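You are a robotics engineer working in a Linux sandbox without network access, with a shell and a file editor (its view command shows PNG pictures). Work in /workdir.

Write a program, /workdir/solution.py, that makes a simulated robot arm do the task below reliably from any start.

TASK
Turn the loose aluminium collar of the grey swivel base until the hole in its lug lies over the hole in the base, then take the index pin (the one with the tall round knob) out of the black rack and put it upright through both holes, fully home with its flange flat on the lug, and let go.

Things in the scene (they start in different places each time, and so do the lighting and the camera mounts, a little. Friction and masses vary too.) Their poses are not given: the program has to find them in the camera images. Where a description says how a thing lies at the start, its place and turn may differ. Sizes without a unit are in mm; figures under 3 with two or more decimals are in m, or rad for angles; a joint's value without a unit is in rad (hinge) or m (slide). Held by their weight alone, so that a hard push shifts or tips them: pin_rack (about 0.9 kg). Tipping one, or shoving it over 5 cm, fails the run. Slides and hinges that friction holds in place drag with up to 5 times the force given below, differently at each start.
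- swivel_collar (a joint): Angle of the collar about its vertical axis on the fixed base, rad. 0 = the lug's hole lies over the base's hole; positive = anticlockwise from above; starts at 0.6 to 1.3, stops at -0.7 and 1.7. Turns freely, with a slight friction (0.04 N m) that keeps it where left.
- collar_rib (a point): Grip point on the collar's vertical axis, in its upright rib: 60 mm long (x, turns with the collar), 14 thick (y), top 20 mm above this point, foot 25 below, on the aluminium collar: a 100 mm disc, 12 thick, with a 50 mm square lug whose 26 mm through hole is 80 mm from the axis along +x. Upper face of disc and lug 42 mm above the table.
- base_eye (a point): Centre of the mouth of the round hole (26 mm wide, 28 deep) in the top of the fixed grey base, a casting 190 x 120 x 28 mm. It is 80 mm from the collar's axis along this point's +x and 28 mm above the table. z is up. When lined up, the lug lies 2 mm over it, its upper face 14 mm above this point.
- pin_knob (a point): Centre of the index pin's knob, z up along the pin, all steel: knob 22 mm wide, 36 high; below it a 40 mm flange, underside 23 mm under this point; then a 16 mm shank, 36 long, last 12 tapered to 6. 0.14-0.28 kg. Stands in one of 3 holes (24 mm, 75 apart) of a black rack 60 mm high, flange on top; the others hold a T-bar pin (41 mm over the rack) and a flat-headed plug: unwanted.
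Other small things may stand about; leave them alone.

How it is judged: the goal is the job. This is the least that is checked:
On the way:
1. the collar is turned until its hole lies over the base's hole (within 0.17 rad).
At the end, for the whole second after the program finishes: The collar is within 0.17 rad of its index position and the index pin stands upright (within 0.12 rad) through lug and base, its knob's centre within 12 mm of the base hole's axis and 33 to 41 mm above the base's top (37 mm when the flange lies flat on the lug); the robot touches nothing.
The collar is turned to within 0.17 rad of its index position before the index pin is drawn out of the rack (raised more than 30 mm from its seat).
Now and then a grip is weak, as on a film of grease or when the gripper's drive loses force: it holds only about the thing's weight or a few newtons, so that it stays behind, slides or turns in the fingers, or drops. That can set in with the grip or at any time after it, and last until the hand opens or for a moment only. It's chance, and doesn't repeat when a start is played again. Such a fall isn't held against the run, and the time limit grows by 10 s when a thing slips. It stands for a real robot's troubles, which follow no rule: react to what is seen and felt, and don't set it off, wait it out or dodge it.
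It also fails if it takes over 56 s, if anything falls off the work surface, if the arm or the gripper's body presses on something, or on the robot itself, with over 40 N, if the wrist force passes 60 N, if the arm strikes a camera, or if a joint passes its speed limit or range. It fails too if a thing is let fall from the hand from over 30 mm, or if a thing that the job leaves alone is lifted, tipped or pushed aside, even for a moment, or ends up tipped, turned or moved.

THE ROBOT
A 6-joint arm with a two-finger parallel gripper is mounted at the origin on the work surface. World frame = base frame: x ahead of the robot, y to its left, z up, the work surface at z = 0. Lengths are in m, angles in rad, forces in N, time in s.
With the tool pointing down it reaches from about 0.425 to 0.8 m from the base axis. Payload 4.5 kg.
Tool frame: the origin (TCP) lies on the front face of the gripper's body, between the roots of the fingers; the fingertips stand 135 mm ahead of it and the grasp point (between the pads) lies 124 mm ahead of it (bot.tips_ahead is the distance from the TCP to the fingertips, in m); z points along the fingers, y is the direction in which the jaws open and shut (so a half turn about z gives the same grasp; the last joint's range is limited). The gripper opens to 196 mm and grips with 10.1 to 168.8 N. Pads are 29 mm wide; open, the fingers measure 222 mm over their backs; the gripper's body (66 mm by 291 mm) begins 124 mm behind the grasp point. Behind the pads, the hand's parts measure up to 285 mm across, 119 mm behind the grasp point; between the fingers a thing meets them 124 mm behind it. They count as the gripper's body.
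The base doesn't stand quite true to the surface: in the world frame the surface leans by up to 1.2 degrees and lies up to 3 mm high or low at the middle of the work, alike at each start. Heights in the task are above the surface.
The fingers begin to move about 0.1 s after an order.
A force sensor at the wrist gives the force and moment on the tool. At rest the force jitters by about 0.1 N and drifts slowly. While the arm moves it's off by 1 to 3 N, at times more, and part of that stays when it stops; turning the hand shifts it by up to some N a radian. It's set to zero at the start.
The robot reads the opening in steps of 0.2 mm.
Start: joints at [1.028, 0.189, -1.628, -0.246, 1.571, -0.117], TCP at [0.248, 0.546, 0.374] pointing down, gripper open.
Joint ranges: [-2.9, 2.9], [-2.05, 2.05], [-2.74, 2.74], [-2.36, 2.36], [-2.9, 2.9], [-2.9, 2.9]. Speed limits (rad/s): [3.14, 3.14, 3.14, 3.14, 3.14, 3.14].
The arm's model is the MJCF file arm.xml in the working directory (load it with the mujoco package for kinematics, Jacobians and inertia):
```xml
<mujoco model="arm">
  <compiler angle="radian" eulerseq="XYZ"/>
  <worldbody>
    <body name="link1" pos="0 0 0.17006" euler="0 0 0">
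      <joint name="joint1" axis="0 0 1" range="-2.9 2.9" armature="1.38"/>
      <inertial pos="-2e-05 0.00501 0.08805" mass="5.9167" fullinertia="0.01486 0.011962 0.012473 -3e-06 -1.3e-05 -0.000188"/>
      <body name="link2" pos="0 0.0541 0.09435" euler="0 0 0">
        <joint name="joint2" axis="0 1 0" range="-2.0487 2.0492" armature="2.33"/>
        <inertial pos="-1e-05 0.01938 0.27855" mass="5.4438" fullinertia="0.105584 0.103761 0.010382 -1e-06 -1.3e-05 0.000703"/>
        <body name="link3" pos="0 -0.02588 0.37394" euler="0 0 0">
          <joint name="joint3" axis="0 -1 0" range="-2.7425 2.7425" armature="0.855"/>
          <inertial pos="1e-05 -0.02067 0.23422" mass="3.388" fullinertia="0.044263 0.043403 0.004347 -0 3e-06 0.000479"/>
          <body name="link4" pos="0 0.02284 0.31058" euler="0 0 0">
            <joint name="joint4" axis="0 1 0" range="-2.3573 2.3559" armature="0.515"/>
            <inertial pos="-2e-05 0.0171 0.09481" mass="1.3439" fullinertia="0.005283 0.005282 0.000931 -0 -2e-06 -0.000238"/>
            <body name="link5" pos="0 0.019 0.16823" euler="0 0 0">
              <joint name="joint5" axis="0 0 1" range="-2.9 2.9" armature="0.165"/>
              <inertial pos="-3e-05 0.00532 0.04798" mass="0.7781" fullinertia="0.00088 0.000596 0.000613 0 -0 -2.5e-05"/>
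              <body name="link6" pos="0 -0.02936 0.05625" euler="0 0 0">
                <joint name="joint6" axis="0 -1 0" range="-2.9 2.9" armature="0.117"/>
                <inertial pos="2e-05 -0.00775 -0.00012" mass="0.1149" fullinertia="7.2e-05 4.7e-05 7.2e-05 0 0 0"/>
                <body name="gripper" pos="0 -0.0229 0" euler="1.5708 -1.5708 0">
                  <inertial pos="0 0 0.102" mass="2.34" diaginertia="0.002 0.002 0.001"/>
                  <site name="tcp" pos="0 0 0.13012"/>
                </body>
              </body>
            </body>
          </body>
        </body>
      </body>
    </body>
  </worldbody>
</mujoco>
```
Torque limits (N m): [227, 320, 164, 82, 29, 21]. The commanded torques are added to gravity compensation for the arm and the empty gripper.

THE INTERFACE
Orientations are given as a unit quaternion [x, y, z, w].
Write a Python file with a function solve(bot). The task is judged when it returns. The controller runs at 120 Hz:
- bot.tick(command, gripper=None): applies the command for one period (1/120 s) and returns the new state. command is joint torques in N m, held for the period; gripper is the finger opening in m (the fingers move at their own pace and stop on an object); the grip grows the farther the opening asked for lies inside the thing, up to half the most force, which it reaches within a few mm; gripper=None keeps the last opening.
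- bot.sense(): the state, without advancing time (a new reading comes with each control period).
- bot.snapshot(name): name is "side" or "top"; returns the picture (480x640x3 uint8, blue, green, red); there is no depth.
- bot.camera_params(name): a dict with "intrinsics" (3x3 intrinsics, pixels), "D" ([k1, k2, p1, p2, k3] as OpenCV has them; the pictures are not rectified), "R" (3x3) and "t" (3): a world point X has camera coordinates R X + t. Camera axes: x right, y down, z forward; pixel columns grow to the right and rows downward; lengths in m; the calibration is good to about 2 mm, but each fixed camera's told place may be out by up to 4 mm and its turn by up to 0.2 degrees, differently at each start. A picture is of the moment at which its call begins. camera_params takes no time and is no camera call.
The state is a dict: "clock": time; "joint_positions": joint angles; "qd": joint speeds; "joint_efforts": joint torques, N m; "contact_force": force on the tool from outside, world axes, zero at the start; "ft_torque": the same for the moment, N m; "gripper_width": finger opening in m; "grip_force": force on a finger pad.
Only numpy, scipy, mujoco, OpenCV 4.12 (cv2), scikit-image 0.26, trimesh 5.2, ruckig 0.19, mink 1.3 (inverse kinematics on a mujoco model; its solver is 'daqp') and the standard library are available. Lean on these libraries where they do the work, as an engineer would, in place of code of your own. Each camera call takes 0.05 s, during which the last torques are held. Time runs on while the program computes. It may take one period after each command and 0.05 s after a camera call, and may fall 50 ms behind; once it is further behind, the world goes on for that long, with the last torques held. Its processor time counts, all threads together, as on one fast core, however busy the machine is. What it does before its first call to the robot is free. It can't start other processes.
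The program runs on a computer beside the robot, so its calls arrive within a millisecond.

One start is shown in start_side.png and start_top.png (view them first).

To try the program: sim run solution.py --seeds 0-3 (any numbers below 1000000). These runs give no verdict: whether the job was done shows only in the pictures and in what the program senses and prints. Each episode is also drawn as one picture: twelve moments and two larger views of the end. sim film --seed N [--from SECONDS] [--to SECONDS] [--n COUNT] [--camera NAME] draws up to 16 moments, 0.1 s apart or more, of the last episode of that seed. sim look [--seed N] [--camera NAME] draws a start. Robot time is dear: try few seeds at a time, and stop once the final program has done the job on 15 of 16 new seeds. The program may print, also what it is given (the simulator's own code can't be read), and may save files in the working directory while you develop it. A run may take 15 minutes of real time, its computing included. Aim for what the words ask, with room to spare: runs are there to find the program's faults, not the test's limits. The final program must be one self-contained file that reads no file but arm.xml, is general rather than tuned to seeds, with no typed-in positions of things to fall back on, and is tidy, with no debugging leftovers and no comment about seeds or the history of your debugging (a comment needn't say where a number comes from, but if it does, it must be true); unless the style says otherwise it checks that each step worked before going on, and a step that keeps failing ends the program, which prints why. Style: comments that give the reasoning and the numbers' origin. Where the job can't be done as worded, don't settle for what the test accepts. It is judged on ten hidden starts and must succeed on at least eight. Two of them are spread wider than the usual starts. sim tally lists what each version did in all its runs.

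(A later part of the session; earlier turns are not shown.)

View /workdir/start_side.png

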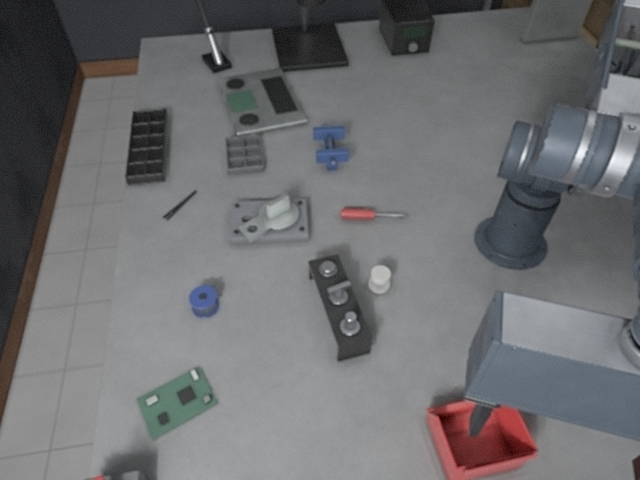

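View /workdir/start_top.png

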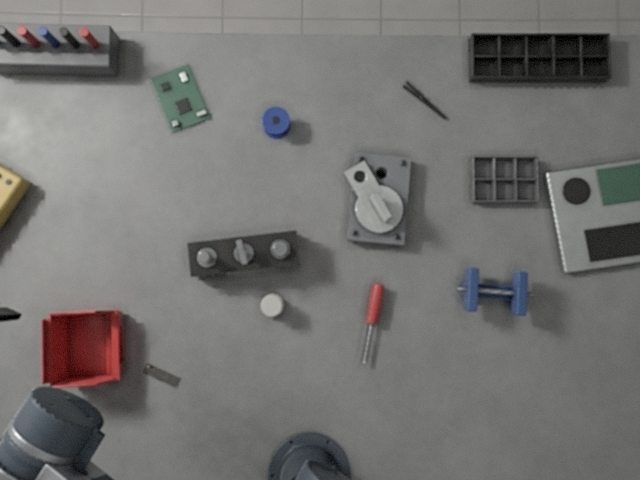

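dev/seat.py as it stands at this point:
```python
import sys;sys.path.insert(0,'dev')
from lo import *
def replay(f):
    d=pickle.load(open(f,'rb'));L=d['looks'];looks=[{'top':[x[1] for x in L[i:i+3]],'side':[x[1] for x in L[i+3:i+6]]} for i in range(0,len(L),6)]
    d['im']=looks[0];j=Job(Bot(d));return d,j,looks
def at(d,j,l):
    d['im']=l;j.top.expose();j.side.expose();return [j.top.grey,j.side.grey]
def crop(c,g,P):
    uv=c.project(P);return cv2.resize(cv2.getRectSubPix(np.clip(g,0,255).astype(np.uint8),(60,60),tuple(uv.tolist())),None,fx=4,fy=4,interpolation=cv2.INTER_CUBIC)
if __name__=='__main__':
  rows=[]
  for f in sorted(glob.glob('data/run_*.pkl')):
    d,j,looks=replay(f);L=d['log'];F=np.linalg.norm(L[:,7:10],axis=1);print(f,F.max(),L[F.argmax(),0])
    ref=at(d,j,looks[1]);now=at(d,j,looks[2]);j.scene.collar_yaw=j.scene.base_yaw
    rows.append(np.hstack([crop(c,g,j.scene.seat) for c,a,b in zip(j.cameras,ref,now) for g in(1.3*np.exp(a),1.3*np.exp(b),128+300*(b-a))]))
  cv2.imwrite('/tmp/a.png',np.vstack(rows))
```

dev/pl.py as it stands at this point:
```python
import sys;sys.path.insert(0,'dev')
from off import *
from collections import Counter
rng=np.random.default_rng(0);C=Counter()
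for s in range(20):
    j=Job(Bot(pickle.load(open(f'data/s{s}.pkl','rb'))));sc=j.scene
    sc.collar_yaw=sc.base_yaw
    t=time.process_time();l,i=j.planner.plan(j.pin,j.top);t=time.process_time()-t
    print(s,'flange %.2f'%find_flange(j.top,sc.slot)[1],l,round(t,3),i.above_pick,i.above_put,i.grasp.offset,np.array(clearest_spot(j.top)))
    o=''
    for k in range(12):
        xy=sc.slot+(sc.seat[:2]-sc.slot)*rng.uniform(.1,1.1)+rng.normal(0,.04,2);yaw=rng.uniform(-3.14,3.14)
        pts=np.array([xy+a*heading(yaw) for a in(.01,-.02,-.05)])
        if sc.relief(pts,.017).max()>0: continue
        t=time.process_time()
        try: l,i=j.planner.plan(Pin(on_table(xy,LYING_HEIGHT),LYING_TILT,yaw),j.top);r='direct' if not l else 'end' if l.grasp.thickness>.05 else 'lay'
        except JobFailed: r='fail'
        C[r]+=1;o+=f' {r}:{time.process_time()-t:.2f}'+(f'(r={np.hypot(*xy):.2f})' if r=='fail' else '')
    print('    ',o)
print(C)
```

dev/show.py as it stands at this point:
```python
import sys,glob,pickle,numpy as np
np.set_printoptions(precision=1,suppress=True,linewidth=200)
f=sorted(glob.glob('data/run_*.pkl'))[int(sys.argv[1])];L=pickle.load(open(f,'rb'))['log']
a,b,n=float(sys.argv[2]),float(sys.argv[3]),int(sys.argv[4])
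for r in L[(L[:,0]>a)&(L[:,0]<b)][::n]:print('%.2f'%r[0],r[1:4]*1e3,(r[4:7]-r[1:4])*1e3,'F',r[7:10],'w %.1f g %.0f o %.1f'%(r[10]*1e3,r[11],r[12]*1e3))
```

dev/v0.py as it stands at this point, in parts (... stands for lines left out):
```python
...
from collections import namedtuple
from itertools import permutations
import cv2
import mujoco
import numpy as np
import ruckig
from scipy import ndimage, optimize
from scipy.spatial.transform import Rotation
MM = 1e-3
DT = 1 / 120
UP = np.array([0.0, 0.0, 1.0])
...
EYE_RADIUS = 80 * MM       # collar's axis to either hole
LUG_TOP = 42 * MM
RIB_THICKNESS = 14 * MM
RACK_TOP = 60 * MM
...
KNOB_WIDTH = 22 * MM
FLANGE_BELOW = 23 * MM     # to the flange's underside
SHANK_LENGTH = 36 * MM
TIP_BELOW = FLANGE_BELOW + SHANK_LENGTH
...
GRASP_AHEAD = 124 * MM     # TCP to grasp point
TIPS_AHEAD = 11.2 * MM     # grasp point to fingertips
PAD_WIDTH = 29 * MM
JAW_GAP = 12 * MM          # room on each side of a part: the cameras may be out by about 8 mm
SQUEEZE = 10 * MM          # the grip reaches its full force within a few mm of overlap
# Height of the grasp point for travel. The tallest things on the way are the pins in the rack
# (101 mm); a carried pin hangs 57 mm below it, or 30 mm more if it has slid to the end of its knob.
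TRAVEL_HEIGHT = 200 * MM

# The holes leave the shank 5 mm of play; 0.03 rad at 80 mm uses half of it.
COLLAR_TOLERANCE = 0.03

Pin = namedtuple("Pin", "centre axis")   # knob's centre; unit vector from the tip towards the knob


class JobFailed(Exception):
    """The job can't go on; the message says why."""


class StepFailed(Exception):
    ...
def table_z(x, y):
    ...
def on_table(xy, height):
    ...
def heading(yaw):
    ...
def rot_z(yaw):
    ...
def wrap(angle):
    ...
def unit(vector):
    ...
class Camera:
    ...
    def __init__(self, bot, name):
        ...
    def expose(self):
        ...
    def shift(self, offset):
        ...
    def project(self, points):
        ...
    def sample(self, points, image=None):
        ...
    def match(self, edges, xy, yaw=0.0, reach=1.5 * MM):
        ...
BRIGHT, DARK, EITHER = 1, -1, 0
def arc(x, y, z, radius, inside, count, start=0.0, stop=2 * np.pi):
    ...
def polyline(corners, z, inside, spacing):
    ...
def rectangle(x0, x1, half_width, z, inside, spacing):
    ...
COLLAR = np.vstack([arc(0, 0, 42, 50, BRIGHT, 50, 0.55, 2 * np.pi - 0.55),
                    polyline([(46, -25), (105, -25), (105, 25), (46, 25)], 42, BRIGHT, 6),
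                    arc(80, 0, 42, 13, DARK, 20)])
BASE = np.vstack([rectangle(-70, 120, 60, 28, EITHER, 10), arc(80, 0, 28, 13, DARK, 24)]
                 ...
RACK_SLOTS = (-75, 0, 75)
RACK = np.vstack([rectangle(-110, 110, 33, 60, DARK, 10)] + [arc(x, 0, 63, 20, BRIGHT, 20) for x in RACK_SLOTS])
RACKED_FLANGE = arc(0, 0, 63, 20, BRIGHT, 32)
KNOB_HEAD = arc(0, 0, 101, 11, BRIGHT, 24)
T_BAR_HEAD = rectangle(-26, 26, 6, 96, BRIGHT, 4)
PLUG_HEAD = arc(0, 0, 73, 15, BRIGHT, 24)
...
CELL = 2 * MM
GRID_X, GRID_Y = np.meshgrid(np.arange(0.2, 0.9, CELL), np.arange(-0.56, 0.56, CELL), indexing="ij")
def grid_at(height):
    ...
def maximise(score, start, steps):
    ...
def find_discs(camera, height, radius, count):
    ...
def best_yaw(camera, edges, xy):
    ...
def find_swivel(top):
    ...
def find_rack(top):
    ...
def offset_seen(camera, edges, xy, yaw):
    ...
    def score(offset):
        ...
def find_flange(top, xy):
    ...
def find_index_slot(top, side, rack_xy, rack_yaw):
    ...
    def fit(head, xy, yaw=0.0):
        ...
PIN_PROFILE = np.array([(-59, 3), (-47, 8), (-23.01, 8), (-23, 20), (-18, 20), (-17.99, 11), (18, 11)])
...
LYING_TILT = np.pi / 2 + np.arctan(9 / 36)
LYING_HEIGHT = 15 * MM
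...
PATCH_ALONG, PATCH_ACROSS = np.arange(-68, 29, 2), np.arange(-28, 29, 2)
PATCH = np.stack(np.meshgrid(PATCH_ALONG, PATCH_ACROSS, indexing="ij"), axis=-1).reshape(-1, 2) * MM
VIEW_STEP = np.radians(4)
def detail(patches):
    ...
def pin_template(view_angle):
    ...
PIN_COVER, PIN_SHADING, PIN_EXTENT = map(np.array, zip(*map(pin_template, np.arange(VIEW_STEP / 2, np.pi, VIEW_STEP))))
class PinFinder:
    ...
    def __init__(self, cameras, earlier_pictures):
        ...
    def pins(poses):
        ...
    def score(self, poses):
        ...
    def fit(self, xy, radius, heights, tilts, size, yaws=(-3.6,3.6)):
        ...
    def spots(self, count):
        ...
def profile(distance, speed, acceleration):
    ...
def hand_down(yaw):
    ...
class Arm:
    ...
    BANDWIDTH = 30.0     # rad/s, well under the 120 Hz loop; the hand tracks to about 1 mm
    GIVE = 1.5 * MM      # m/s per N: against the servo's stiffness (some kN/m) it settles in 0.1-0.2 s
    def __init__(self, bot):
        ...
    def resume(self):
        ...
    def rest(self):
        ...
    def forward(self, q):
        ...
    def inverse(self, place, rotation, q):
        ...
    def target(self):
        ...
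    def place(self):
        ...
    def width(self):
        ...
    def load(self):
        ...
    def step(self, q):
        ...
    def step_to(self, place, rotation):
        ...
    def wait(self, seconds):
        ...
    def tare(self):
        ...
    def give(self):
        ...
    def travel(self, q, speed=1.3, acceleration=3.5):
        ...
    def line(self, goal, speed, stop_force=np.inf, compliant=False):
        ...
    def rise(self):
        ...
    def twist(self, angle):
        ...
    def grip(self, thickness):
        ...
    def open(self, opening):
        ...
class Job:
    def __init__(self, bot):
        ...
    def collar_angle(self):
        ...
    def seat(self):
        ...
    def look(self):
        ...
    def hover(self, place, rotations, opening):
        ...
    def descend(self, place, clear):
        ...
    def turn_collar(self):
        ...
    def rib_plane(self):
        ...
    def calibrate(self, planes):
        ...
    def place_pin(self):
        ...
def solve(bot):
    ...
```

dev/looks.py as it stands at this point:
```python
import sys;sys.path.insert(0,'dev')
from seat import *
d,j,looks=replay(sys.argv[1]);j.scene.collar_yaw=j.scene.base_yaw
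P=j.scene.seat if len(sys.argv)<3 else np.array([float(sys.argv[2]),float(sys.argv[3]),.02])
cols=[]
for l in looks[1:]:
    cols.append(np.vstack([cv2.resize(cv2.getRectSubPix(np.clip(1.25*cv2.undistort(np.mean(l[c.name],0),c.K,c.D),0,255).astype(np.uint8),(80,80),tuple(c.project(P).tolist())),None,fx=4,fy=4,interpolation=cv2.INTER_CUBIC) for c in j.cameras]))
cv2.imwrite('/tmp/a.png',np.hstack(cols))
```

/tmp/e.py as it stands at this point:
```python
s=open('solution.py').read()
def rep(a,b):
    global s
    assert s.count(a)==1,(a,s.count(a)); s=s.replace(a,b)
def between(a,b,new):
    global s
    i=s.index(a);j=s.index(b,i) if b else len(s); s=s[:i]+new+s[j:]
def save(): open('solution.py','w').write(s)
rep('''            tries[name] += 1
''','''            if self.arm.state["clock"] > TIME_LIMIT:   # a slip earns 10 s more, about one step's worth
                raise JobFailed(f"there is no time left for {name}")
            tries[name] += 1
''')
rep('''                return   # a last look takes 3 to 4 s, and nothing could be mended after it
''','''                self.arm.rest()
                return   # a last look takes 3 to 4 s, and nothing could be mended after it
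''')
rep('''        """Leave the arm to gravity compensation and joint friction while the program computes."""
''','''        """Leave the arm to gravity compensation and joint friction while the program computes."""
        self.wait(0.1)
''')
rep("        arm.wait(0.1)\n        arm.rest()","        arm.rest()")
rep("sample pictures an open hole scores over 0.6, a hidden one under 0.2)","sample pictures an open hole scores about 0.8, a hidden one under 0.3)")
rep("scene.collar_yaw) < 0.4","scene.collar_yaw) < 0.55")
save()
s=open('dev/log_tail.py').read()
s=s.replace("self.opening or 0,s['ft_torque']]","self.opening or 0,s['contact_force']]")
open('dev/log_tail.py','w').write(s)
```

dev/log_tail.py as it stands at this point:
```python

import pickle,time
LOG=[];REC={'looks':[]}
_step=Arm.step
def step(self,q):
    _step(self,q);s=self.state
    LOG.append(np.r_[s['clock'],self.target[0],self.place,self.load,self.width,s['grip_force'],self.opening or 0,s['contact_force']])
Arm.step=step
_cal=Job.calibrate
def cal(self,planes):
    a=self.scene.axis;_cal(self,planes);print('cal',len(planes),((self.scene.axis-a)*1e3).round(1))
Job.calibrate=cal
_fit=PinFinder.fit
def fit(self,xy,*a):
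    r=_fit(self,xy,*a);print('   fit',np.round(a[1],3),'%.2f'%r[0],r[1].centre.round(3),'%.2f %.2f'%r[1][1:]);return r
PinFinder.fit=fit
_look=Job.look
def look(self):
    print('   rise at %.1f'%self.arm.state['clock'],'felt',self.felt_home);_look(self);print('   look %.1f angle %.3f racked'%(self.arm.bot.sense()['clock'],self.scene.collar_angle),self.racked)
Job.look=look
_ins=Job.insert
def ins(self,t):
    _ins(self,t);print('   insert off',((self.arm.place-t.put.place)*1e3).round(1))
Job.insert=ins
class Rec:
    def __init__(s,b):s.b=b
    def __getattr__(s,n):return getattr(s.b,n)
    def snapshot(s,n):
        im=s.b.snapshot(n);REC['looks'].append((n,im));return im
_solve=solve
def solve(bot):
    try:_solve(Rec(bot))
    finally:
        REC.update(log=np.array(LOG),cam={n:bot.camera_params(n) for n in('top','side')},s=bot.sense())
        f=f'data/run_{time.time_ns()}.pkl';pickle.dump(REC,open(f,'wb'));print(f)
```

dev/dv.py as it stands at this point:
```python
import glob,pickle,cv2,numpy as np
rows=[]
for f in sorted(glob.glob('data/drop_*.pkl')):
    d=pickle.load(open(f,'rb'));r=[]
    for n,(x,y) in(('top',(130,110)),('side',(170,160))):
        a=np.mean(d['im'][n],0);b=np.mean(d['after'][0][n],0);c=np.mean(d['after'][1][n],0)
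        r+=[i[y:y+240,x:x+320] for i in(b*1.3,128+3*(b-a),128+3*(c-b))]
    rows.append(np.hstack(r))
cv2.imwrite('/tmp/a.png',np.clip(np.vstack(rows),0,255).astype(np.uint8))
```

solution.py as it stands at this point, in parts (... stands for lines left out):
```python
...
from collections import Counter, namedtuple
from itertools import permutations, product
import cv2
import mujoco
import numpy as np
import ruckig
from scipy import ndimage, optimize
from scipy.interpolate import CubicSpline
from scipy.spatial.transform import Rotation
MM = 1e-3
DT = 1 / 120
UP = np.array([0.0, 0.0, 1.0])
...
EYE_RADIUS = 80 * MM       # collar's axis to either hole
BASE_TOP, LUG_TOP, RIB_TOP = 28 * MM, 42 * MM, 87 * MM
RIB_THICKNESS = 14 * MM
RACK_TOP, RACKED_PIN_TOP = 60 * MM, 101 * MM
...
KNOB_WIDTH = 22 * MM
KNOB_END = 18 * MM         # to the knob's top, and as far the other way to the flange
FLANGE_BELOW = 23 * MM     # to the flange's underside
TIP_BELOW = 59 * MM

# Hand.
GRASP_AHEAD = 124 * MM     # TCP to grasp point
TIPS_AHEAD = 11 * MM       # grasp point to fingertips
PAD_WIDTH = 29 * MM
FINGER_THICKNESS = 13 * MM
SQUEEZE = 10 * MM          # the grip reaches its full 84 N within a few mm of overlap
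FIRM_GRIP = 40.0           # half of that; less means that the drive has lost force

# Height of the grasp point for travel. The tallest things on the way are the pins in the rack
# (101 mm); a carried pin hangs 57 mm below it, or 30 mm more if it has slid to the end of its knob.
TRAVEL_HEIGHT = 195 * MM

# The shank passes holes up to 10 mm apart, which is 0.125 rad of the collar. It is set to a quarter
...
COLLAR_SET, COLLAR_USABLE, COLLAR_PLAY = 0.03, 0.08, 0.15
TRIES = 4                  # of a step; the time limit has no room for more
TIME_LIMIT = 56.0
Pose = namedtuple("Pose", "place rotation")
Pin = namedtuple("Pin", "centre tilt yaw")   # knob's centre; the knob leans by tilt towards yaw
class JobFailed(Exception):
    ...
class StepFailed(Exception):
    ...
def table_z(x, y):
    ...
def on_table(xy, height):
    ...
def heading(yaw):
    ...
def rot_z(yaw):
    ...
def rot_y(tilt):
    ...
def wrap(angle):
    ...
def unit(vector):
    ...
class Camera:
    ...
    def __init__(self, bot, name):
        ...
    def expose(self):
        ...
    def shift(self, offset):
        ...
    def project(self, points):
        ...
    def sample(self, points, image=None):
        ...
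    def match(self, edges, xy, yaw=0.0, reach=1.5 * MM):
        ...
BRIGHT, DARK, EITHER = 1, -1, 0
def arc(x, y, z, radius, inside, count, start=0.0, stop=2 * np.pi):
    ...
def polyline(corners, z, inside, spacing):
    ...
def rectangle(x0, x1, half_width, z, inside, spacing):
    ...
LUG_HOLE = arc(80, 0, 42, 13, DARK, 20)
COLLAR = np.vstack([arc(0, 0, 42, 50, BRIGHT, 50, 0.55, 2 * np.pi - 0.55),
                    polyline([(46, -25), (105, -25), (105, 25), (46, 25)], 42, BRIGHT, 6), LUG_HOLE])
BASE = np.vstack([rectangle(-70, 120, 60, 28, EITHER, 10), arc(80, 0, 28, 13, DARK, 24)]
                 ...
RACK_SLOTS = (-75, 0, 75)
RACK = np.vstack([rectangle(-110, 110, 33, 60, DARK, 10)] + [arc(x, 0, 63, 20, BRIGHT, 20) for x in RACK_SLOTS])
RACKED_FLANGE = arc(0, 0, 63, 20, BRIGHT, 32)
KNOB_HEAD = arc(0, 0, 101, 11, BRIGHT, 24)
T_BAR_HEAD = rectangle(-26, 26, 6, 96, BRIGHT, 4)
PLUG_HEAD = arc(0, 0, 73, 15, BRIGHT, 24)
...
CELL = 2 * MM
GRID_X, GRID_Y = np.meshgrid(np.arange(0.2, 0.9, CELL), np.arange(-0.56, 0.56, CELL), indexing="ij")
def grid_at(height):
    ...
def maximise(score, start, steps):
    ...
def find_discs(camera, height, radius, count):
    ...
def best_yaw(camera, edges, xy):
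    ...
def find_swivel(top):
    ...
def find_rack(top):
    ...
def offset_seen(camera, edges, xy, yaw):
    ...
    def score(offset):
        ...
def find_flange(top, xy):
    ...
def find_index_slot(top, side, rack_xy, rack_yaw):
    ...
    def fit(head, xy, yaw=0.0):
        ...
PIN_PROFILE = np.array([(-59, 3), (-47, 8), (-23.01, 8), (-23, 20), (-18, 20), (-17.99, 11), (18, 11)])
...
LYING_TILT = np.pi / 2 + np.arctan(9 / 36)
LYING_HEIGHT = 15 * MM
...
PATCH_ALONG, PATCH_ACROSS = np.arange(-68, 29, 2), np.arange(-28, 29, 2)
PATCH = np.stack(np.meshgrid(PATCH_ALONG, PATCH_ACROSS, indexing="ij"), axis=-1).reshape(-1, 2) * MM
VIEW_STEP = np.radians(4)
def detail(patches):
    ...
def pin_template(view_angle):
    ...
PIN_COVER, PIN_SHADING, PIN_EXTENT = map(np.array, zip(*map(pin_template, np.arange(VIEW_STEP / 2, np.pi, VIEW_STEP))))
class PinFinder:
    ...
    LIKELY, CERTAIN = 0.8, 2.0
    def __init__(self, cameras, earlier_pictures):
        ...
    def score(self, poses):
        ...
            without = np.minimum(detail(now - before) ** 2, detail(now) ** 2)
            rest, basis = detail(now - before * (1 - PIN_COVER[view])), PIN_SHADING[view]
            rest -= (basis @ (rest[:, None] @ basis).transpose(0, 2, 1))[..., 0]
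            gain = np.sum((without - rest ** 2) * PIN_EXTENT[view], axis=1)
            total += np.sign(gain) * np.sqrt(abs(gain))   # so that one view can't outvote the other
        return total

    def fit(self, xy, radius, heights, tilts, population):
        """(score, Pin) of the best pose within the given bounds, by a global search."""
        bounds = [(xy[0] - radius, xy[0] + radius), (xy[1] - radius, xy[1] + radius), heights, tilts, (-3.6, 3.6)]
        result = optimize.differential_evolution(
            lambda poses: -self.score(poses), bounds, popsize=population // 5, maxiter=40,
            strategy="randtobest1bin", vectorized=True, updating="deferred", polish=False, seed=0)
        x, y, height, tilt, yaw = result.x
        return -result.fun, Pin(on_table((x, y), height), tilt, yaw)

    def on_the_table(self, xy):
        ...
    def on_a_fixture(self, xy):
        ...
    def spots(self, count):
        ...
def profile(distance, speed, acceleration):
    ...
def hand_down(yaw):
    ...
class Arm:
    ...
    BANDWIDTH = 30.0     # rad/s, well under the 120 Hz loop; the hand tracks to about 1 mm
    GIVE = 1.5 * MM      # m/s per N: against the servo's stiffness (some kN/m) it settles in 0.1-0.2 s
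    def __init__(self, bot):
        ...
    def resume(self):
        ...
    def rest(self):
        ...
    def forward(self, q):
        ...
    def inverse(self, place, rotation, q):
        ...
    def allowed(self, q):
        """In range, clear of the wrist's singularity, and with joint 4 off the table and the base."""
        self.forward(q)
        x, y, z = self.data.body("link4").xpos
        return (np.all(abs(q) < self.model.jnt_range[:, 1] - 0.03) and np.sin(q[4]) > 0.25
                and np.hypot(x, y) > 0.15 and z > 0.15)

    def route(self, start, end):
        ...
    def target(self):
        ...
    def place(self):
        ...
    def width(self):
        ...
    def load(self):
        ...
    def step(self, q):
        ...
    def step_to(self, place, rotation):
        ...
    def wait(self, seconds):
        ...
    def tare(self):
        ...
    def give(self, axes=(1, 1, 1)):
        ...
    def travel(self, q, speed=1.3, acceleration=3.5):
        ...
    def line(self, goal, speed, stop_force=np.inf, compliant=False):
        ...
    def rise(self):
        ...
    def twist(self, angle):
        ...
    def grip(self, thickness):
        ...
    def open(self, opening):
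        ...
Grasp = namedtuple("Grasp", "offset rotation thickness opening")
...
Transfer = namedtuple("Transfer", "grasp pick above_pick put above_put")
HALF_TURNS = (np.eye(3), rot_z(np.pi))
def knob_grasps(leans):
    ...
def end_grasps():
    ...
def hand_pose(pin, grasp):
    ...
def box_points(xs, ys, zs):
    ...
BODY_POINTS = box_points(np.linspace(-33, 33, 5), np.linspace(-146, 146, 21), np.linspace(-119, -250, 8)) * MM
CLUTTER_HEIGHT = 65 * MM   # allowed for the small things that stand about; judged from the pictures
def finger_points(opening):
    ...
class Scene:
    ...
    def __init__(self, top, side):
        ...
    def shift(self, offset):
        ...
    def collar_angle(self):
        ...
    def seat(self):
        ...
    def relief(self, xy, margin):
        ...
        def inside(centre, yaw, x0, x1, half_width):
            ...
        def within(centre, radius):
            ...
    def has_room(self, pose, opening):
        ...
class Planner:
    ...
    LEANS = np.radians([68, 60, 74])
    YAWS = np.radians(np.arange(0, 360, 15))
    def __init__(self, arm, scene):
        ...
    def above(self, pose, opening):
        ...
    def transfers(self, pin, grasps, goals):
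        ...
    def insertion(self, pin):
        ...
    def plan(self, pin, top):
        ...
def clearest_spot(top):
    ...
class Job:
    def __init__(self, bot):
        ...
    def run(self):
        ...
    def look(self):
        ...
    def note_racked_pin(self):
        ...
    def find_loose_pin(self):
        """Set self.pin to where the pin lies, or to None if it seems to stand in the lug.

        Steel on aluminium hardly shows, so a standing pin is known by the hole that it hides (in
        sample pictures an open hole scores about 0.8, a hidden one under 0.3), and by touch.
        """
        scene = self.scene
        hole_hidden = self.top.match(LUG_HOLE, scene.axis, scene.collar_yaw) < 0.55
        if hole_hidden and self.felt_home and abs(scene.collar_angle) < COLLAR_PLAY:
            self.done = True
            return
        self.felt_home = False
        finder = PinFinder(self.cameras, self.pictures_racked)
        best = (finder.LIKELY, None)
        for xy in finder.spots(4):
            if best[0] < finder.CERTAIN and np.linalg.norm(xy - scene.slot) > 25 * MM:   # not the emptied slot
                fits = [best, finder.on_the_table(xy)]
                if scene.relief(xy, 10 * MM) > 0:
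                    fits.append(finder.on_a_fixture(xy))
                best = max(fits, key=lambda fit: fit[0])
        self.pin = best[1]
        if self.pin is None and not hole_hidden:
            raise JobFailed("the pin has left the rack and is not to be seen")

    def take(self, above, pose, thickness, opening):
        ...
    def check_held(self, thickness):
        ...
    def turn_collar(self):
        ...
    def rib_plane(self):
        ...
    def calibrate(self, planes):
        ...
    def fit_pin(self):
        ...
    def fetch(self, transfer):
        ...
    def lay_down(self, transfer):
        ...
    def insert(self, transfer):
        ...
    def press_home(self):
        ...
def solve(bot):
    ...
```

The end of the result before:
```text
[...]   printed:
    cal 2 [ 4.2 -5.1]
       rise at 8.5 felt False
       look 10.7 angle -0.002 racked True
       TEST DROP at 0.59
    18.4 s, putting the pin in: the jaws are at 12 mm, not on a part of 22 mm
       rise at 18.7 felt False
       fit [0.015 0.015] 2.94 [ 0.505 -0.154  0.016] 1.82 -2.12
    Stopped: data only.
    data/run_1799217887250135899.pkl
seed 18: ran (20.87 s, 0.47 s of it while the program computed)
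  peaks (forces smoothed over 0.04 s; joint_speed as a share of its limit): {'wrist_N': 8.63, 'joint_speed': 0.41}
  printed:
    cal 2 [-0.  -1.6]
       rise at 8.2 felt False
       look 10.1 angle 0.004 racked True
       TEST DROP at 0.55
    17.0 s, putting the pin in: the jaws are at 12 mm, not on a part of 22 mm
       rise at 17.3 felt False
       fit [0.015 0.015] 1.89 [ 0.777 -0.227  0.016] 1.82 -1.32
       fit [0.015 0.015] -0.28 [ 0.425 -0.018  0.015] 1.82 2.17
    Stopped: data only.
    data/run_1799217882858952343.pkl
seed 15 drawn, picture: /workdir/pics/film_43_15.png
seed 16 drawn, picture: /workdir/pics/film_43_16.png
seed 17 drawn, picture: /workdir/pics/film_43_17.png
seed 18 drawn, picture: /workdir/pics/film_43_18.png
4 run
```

```bash
cd /workdir; python dev/show.py -1 13.6 15.2 10 | cut -c1-120; sim film --seed 13 --from 24 --to 36 --n 16
cat > dev/lo2.py <<'E'
import sys;sys.path.insert(0,'dev')
from seat import *
rows=[]
for f in sorted(glob.glob('data/run_*.pkl'))[int(sys.argv[1]):]:
    d,j,looks=replay(f);j.pictures_racked=at(d,j,looks[-2]);at(d,j,looks[-1]);j.scene.collar_yaw=j.scene.base_yaw
    try:j.find_loose_pin()
    except JobFailed as e:print(e)
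    p=j.pin or Pin(j.scene.seat,0,0);print(f,j.pin)
    q=namedtuple('Q','centre axis')(p.centre,rot_z(p.yaw)@rot_y(p.tilt)@UP)
    col=[cv2.resize(cv2.getRectSubPix(np.clip(1.25*cv2.undistort(np.mean(looks[-1][c.name],0),c.K,c.D),0,255).astype(np.uint8),(70,70),tuple(c.project(p.centre).tolist())),None,fx=4,fy=4,interpolation=cv2.INTER_CUBIC) for c in j.cameras]
    rows.append(np.hstack([draw(c,q) for c in j.cameras]+col))
cv2.imwrite('/tmp/a.png',np.vstack(rows))
E
python dev/lo2.py -4
```

View /tmp/a.png

```text
13.61 [563.9  96.9  80.2] [-0.   0.1 -0. ] F [-0.  0. -0.] w 41.0 g 0 o 35.7
13.69 [563.9  96.9  80.2] [-0.   0.2 -0. ] F [-0.   0.1 -0. ] w 38.0 g 0 o 32.3
13.78 [563.9  96.9  80.2] [-0.   0.1 -0. ] F [-0.   0.1  0. ] w 34.6 g 0 o 29.0
13.86 [563.9  96.9  80.2] [0.  0.1 0. ] F [-0. -0.  0.] w 31.5 g 0 o 25.7
13.94 [563.9  96.9  80.2] [-0.   0.1 -0. ] F [-0.   0.1 -0.1] w 28.1 g 0 o 22.3
14.03 [563.9  96.9  80.2] [-0.   0.1 -0. ] F [-0.  0. -0.] w 24.7 g 0 o 19.0
14.11 [563.9  96.9  80.2] [ 0.  0. -0.] F [-0.3 -0.1  0.1] w 21.6 g 22 o 15.7
14.19 [563.9  96.9  80.2] [ 0. -0. -0.] F [-0.6  0.1  1.3] w 20.9 g 84 o 12.3
14.28 [563.9  96.9  80.3] [ 0.1 -0.  -0. ] F [-0.6  0.2  1.4] w 20.9 g 84 o 12.3
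14.36 [563.9  96.9  80.3] [ 0.  -0.  -0.1] F [-0.2 -0.   0.2] w 21.1 g 38 o 12.3
14.44 [563.9  96.9  80.3] [ 0.1 -0.1 -0.1] F [-0.2  0.   0.1] w 21.4 g 37 o 12.3
14.53 [563.9  96.9  80.3] [ 0.1 -0.  -0.1] F [-0.1  0.   0.1] w 21.4 g 37 o 12.3
14.61 [563.9  96.9  80.3] [ 0.1 -0.  -0.1] F [-0.2  0.   0.1] w 21.4 g 37 o 41.4
14.69 [563.9  96.9  80.3] [ 0.  -0.  -0.1] F [-0.1  0.1 -0. ] w 28.8 g 0 o 41.4
14.78 [563.9  96.9  80.3] [ 0.  -0.  -0.1] F [-0.1  0.  -0.1] w 38.9 g 0 o 41.4
14.86 [563.9  96.9  81. ] [ 0.  -0.1 -0.5] F [ 0.  -0.  -1.6] w 41.0 g 0 o 41.4
14.94 [563.9  96.9  86.6] [ 0.1 -0.  -0.6] F [ 0.3 -0.2 -3.3] w 41.4 g 0 o 41.4
15.03 [563.9  96.9 100.3] [ 0.2 -0.  -0.4] F [ 0.2  0.5 -2.6] w 41.4 g 0 o 41.4
15.11 [563.9  96.9 121.6] [ 0.2 -0.  -0.1] F [ 1.2 -0.1 -1.2] w 41.4 g 0 o 41.4
15.19 [563.9  96.9 146.4] [ 0.1 -0.  -0.1] F [0.6 0.9 0. ] w 41.4 g 0 o 41.4
picture: /workdir/pics/part_1_13.png
data/run_1799217882858952343.pkl Pin(centre=array([ 0.789, -0.247,  0.016]), tilt=np.float64(1.8157749899217608), yaw=np.float64(0.007545388652229069))
data/run_1799217885355690692.pkl Pin(centre=array([ 0.572, -0.147,  0.062]), tilt=np.float64(1.2504762295633514), yaw=np.float64(-1.9264427580650358))
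data/run_1799217887250135899.pkl Pin(centre=array([ 0.501, -0.148,  0.016]), tilt=np.float64(1.8157749899217608), yaw=np.float64(-2.1202525544211968))
data/run_1799217899257790381.pkl Pin(centre=array([0.622, 0.011, 0.015]), tilt=np.float64(1.8157749899217608), yaw=np.float64(-1.9422885641335608))
```

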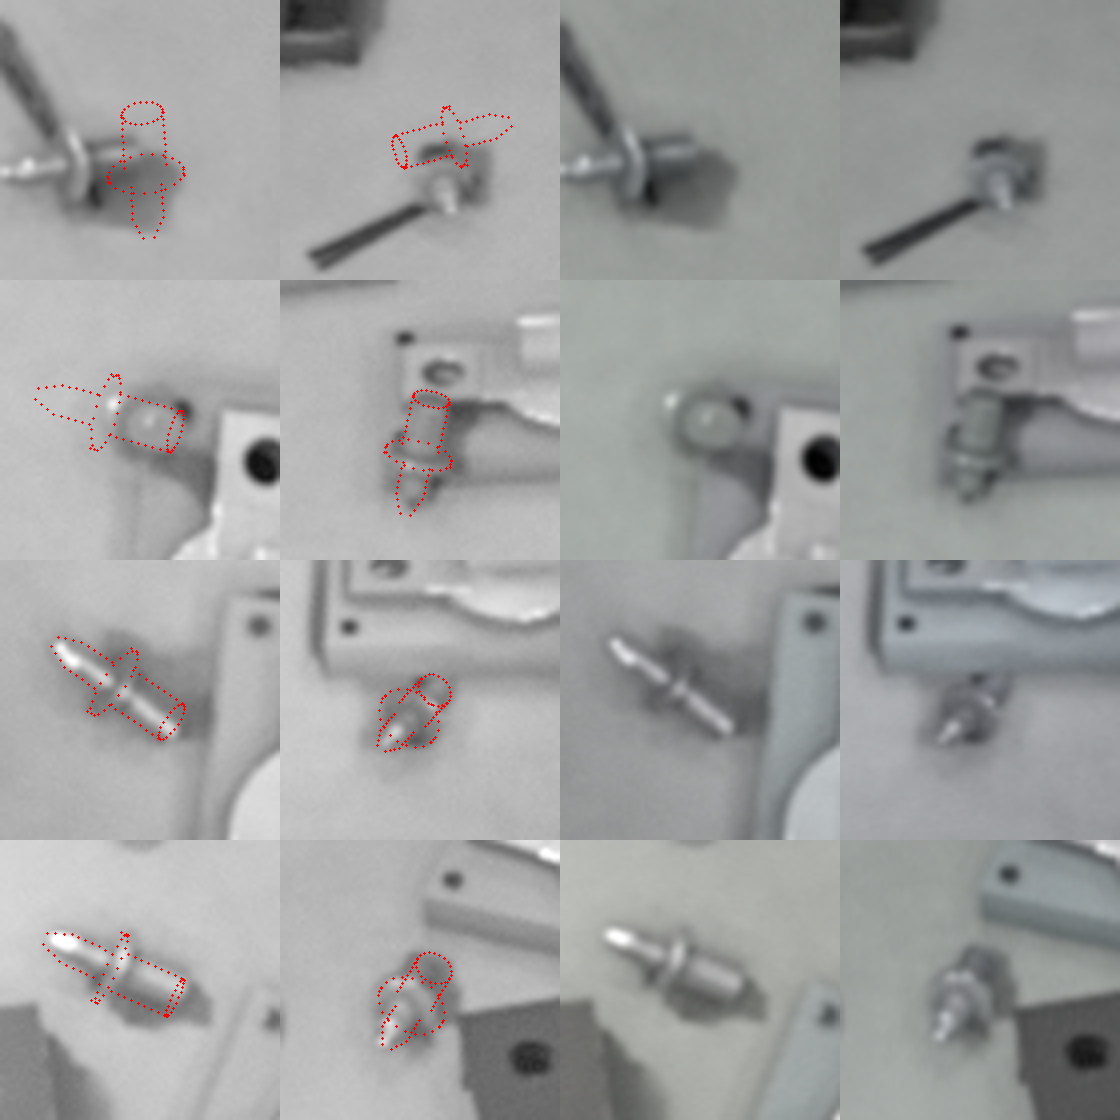

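View /workdir/pics/part_1_13.png

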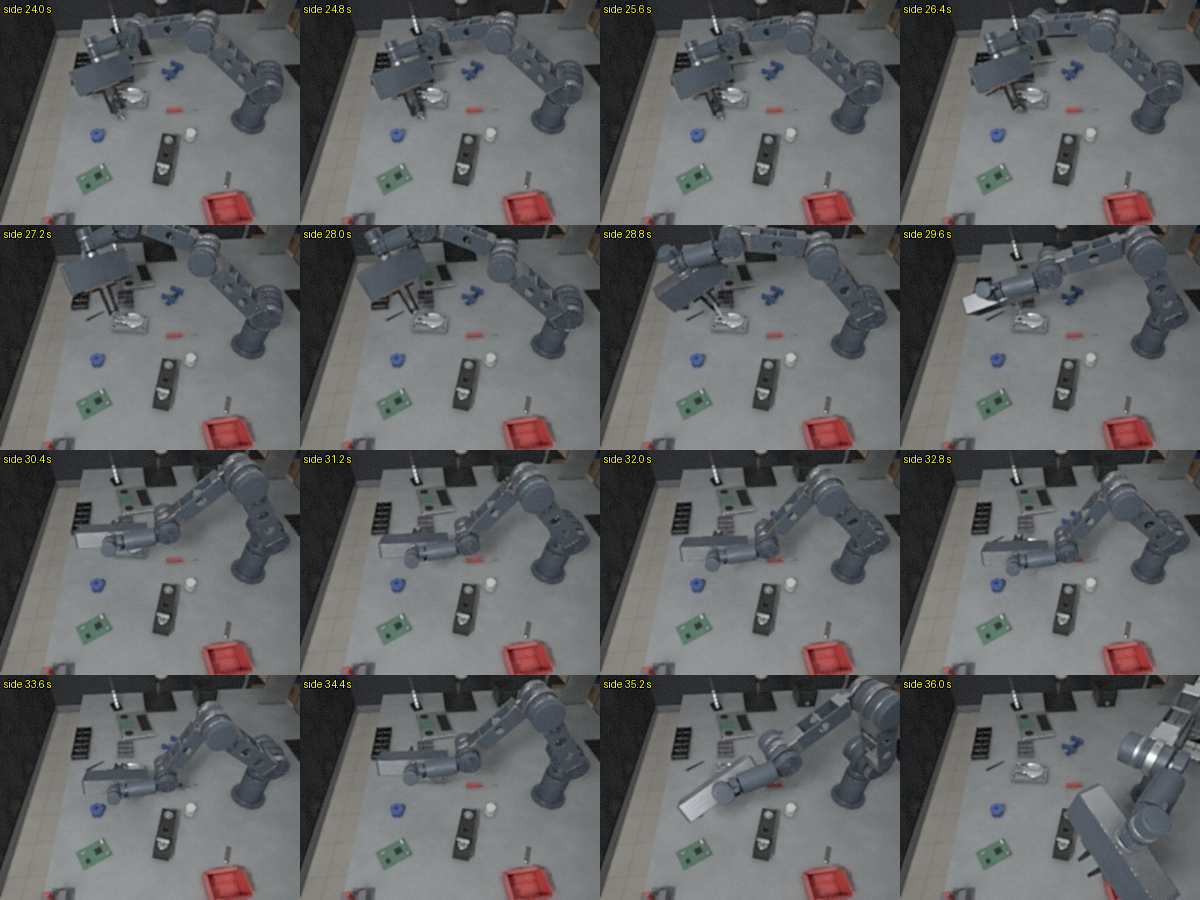

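```bash
cd /workdir; cat /tmp/ed.py - > /tmp/e.py <<'EOF'
between("    def fit(self, xy, radius","    def spots",'''    def fit(self, xy, heights, tilts, sectors, population):
        """(score, Pin) of the best pose near xy within the given bounds.

        A global search settles for the pin's mirror image too easily, so each sector of yaw gets
        a search of its own. The reach of 42 mm allows for the shadow that pulls a spot aside.
        """
        results = []
        for yaw in np.arange(sectors) * 2 * np.pi / sectors:
            bounds = [*((c - 42 * MM, c + 42 * MM) for c in xy), heights, tilts,
                      (yaw - 0.2, yaw + 2 * np.pi / sectors + 0.2)]
            results.append(optimize.differential_evolution(
                lambda poses: -self.score(poses), bounds, popsize=population // 5, maxiter=35,
                strategy="randtobest1bin", vectorized=True, updating="deferred", polish=False, seed=0))
        best = min(results, key=lambda result: result.fun)
        x, y, height, tilt, yaw = best.x
        return -best.fun, Pin(on_table((x, y), height), tilt, yaw)

    def on_the_table(self, xy):
        return self.fit(xy, [LYING_HEIGHT] * 2, [LYING_TILT] * 2, 4, 60)

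    def on_a_fixture(self, xy):
        """Lying on the swivel or the rack, or with one end resting on it."""
        return self.fit(xy, (LYING_HEIGHT, RACK_TOP + LYING_HEIGHT), (1.2, 2.3), 4, 70)

    def propped_up(self, xy):
        """On its tip, leaning on something."""
        return self.fit(xy, (30 * MM, 95 * MM), (0.0, 1.2), 2, 70)

''')
rep('''                    fits.append(finder.on_a_fixture(xy))
                best = max(fits, key=lambda fit: fit[0])
        self.pin = best[1]
''','''                    fits += [finder.on_a_fixture(xy), finder.propped_up(xy)]
                best = max(fits, key=lambda fit: fit[0])
        self.pin = best[1]
        if hole_hidden and self.pin and self.pin.tilt < 0.6 and np.linalg.norm(self.pin.centre - scene.seat) < 20 * MM:
            self.pin = None
''')
rep("FIRM_GRIP = 40.0           # half of that; less means that the drive has lost force","FIRM_GRIP = 60.0           # less than this means that the drive has lost force")
rep("and z > 0.15)","and z > 0.165)")
save()
s=open('dev/log_tail.py').read()
s=s.replace("np.round(a[1],3)","np.round(a[0],3)")
open('dev/log_tail.py','w').write(s)
EOF
python /tmp/e.py; cat > dev/lo3.py <<'E'
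import sys;sys.path.insert(0,'dev')
from seat import *
from multiprocessing import Pool
def one(f):
    if 'drop' in f:
        d=pickle.load(open(f,'rb'));j=Job(Bot(d));at(d,j,d['after'][0])
        if find_flange(j.top,j.scene.slot)[1]>.5:return
    else:
        d,j,looks=replay(f);k=len(looks)-1
        if f[-10:-4] in('249003','337918','555003'):k=2
        j.pictures_racked=at(d,j,looks[k-1]);at(d,j,looks[k]);j.scene.collar_yaw=j.scene.base_yaw
    out=[];fit=PinFinder.fit
    def g(*a):
        r=fit(*a);out.append(round(r[0],2));return r
    PinFinder.fit=g;t=time.process_time()
    try:j.find_loose_pin()
    except JobFailed as e:print(e)
    PinFinder.fit=fit
    print(f,'%.1fs'%(time.process_time()-t),np.array(out),j.pin and np.r_[j.pin.centre,j.pin[1:]])
    p=j.pin or Pin(j.scene.seat,0,0);q=namedtuple('Q','centre axis')(p.centre,rot_z(p.yaw)@rot_y(p.tilt)@UP)
    return np.hstack([draw(c,q) for c in j.cameras])
R=[r for r in Pool(4).map(one,sorted(glob.glob('data/drop_*.pkl'))+sorted(glob.glob('data/run_*.pkl'))[3:]) if r is not None]
R+=[R[0]*0]*(-len(R)%3)
cv2.imwrite('/tmp/a.png',np.vstack([np.hstack(R[i:i+3]) for i in range(0,len(R),3)]))
E
OMP_NUM_THREADS=1 python dev/lo3.py; OMP_NUM_THREADS=1 python dev/pl.py | tail -1
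```

View /tmp/a.png

```text
data/drop_1799217000662750726.pkl 0.6s [2.42] [ 0.616 -0.022  0.015  1.816  4.963]
data/drop_1799217006999151104.pkl 3.1s [0.13 0.9  1.14] [ 0.552 -0.11   0.062  0.346  4.018]
data/run_1799217882858952343.pkl 1.3s [ 1.13 -0.22] [ 0.77  -0.246  0.016  1.816  3.127]
data/run_1799217885355690692.pkl 3.3s [0.67 0.77 1.05] [ 0.572 -0.149  0.06   0.857  4.201]
data/drop_1799217000266529249.pkl 0.9s [3.21] [ 0.747 -0.288  0.016  1.816  2.389]
data/drop_1799217000641052135.pkl 0.8s [3.05] [ 0.694 -0.282  0.016  1.816  2.626]
data/run_1799217607739420341.pkl 3.6s [-0.69 -0.18 -0.16] None
data/run_1799217747555003505.pkl 3.4s [-0.67 -0.48 -0.34] None
data/drop_1799216978653215462.pkl 0.7s [2.76] [ 0.598 -0.108  0.015  1.816  5.087]
data/drop_1799216978994939794.pkl 0.7s [2.36] [ 0.817 -0.015  0.014  1.816  6.101]
data/run_1799217586593369469.pkl 4.0s [-0.41 -0.22 -0.22 -0.11] None
data/run_1799217586854111614.pkl 3.5s [-0.55 -0.24 -0.18] None
data/drop_1799216979016622038.pkl 3.1s [0.82 1.55 1.06] [ 0.666 -0.076  0.075  1.874  0.924]
data/run_1799217750963249003.pkl 0.9s [2.24] [ 0.67  -0.092  0.015  1.816  5.198]
data/run_1799217753280337918.pkl 0.6s [5.25] [0.59  0.116 0.014 1.816 1.997]
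data/run_1799217887250135899.pkl 0.6s [2.94] [ 0.501 -0.148  0.016  1.816  4.17 ]
data/run_1799217899257790381.pkl 3.6s [1.77 2.08 1.86] [0.628 0.044 0.03  1.476 1.231]
Counter({'direct': 80, 'lay': 22, 'fail': 6, 'end': 4})
```

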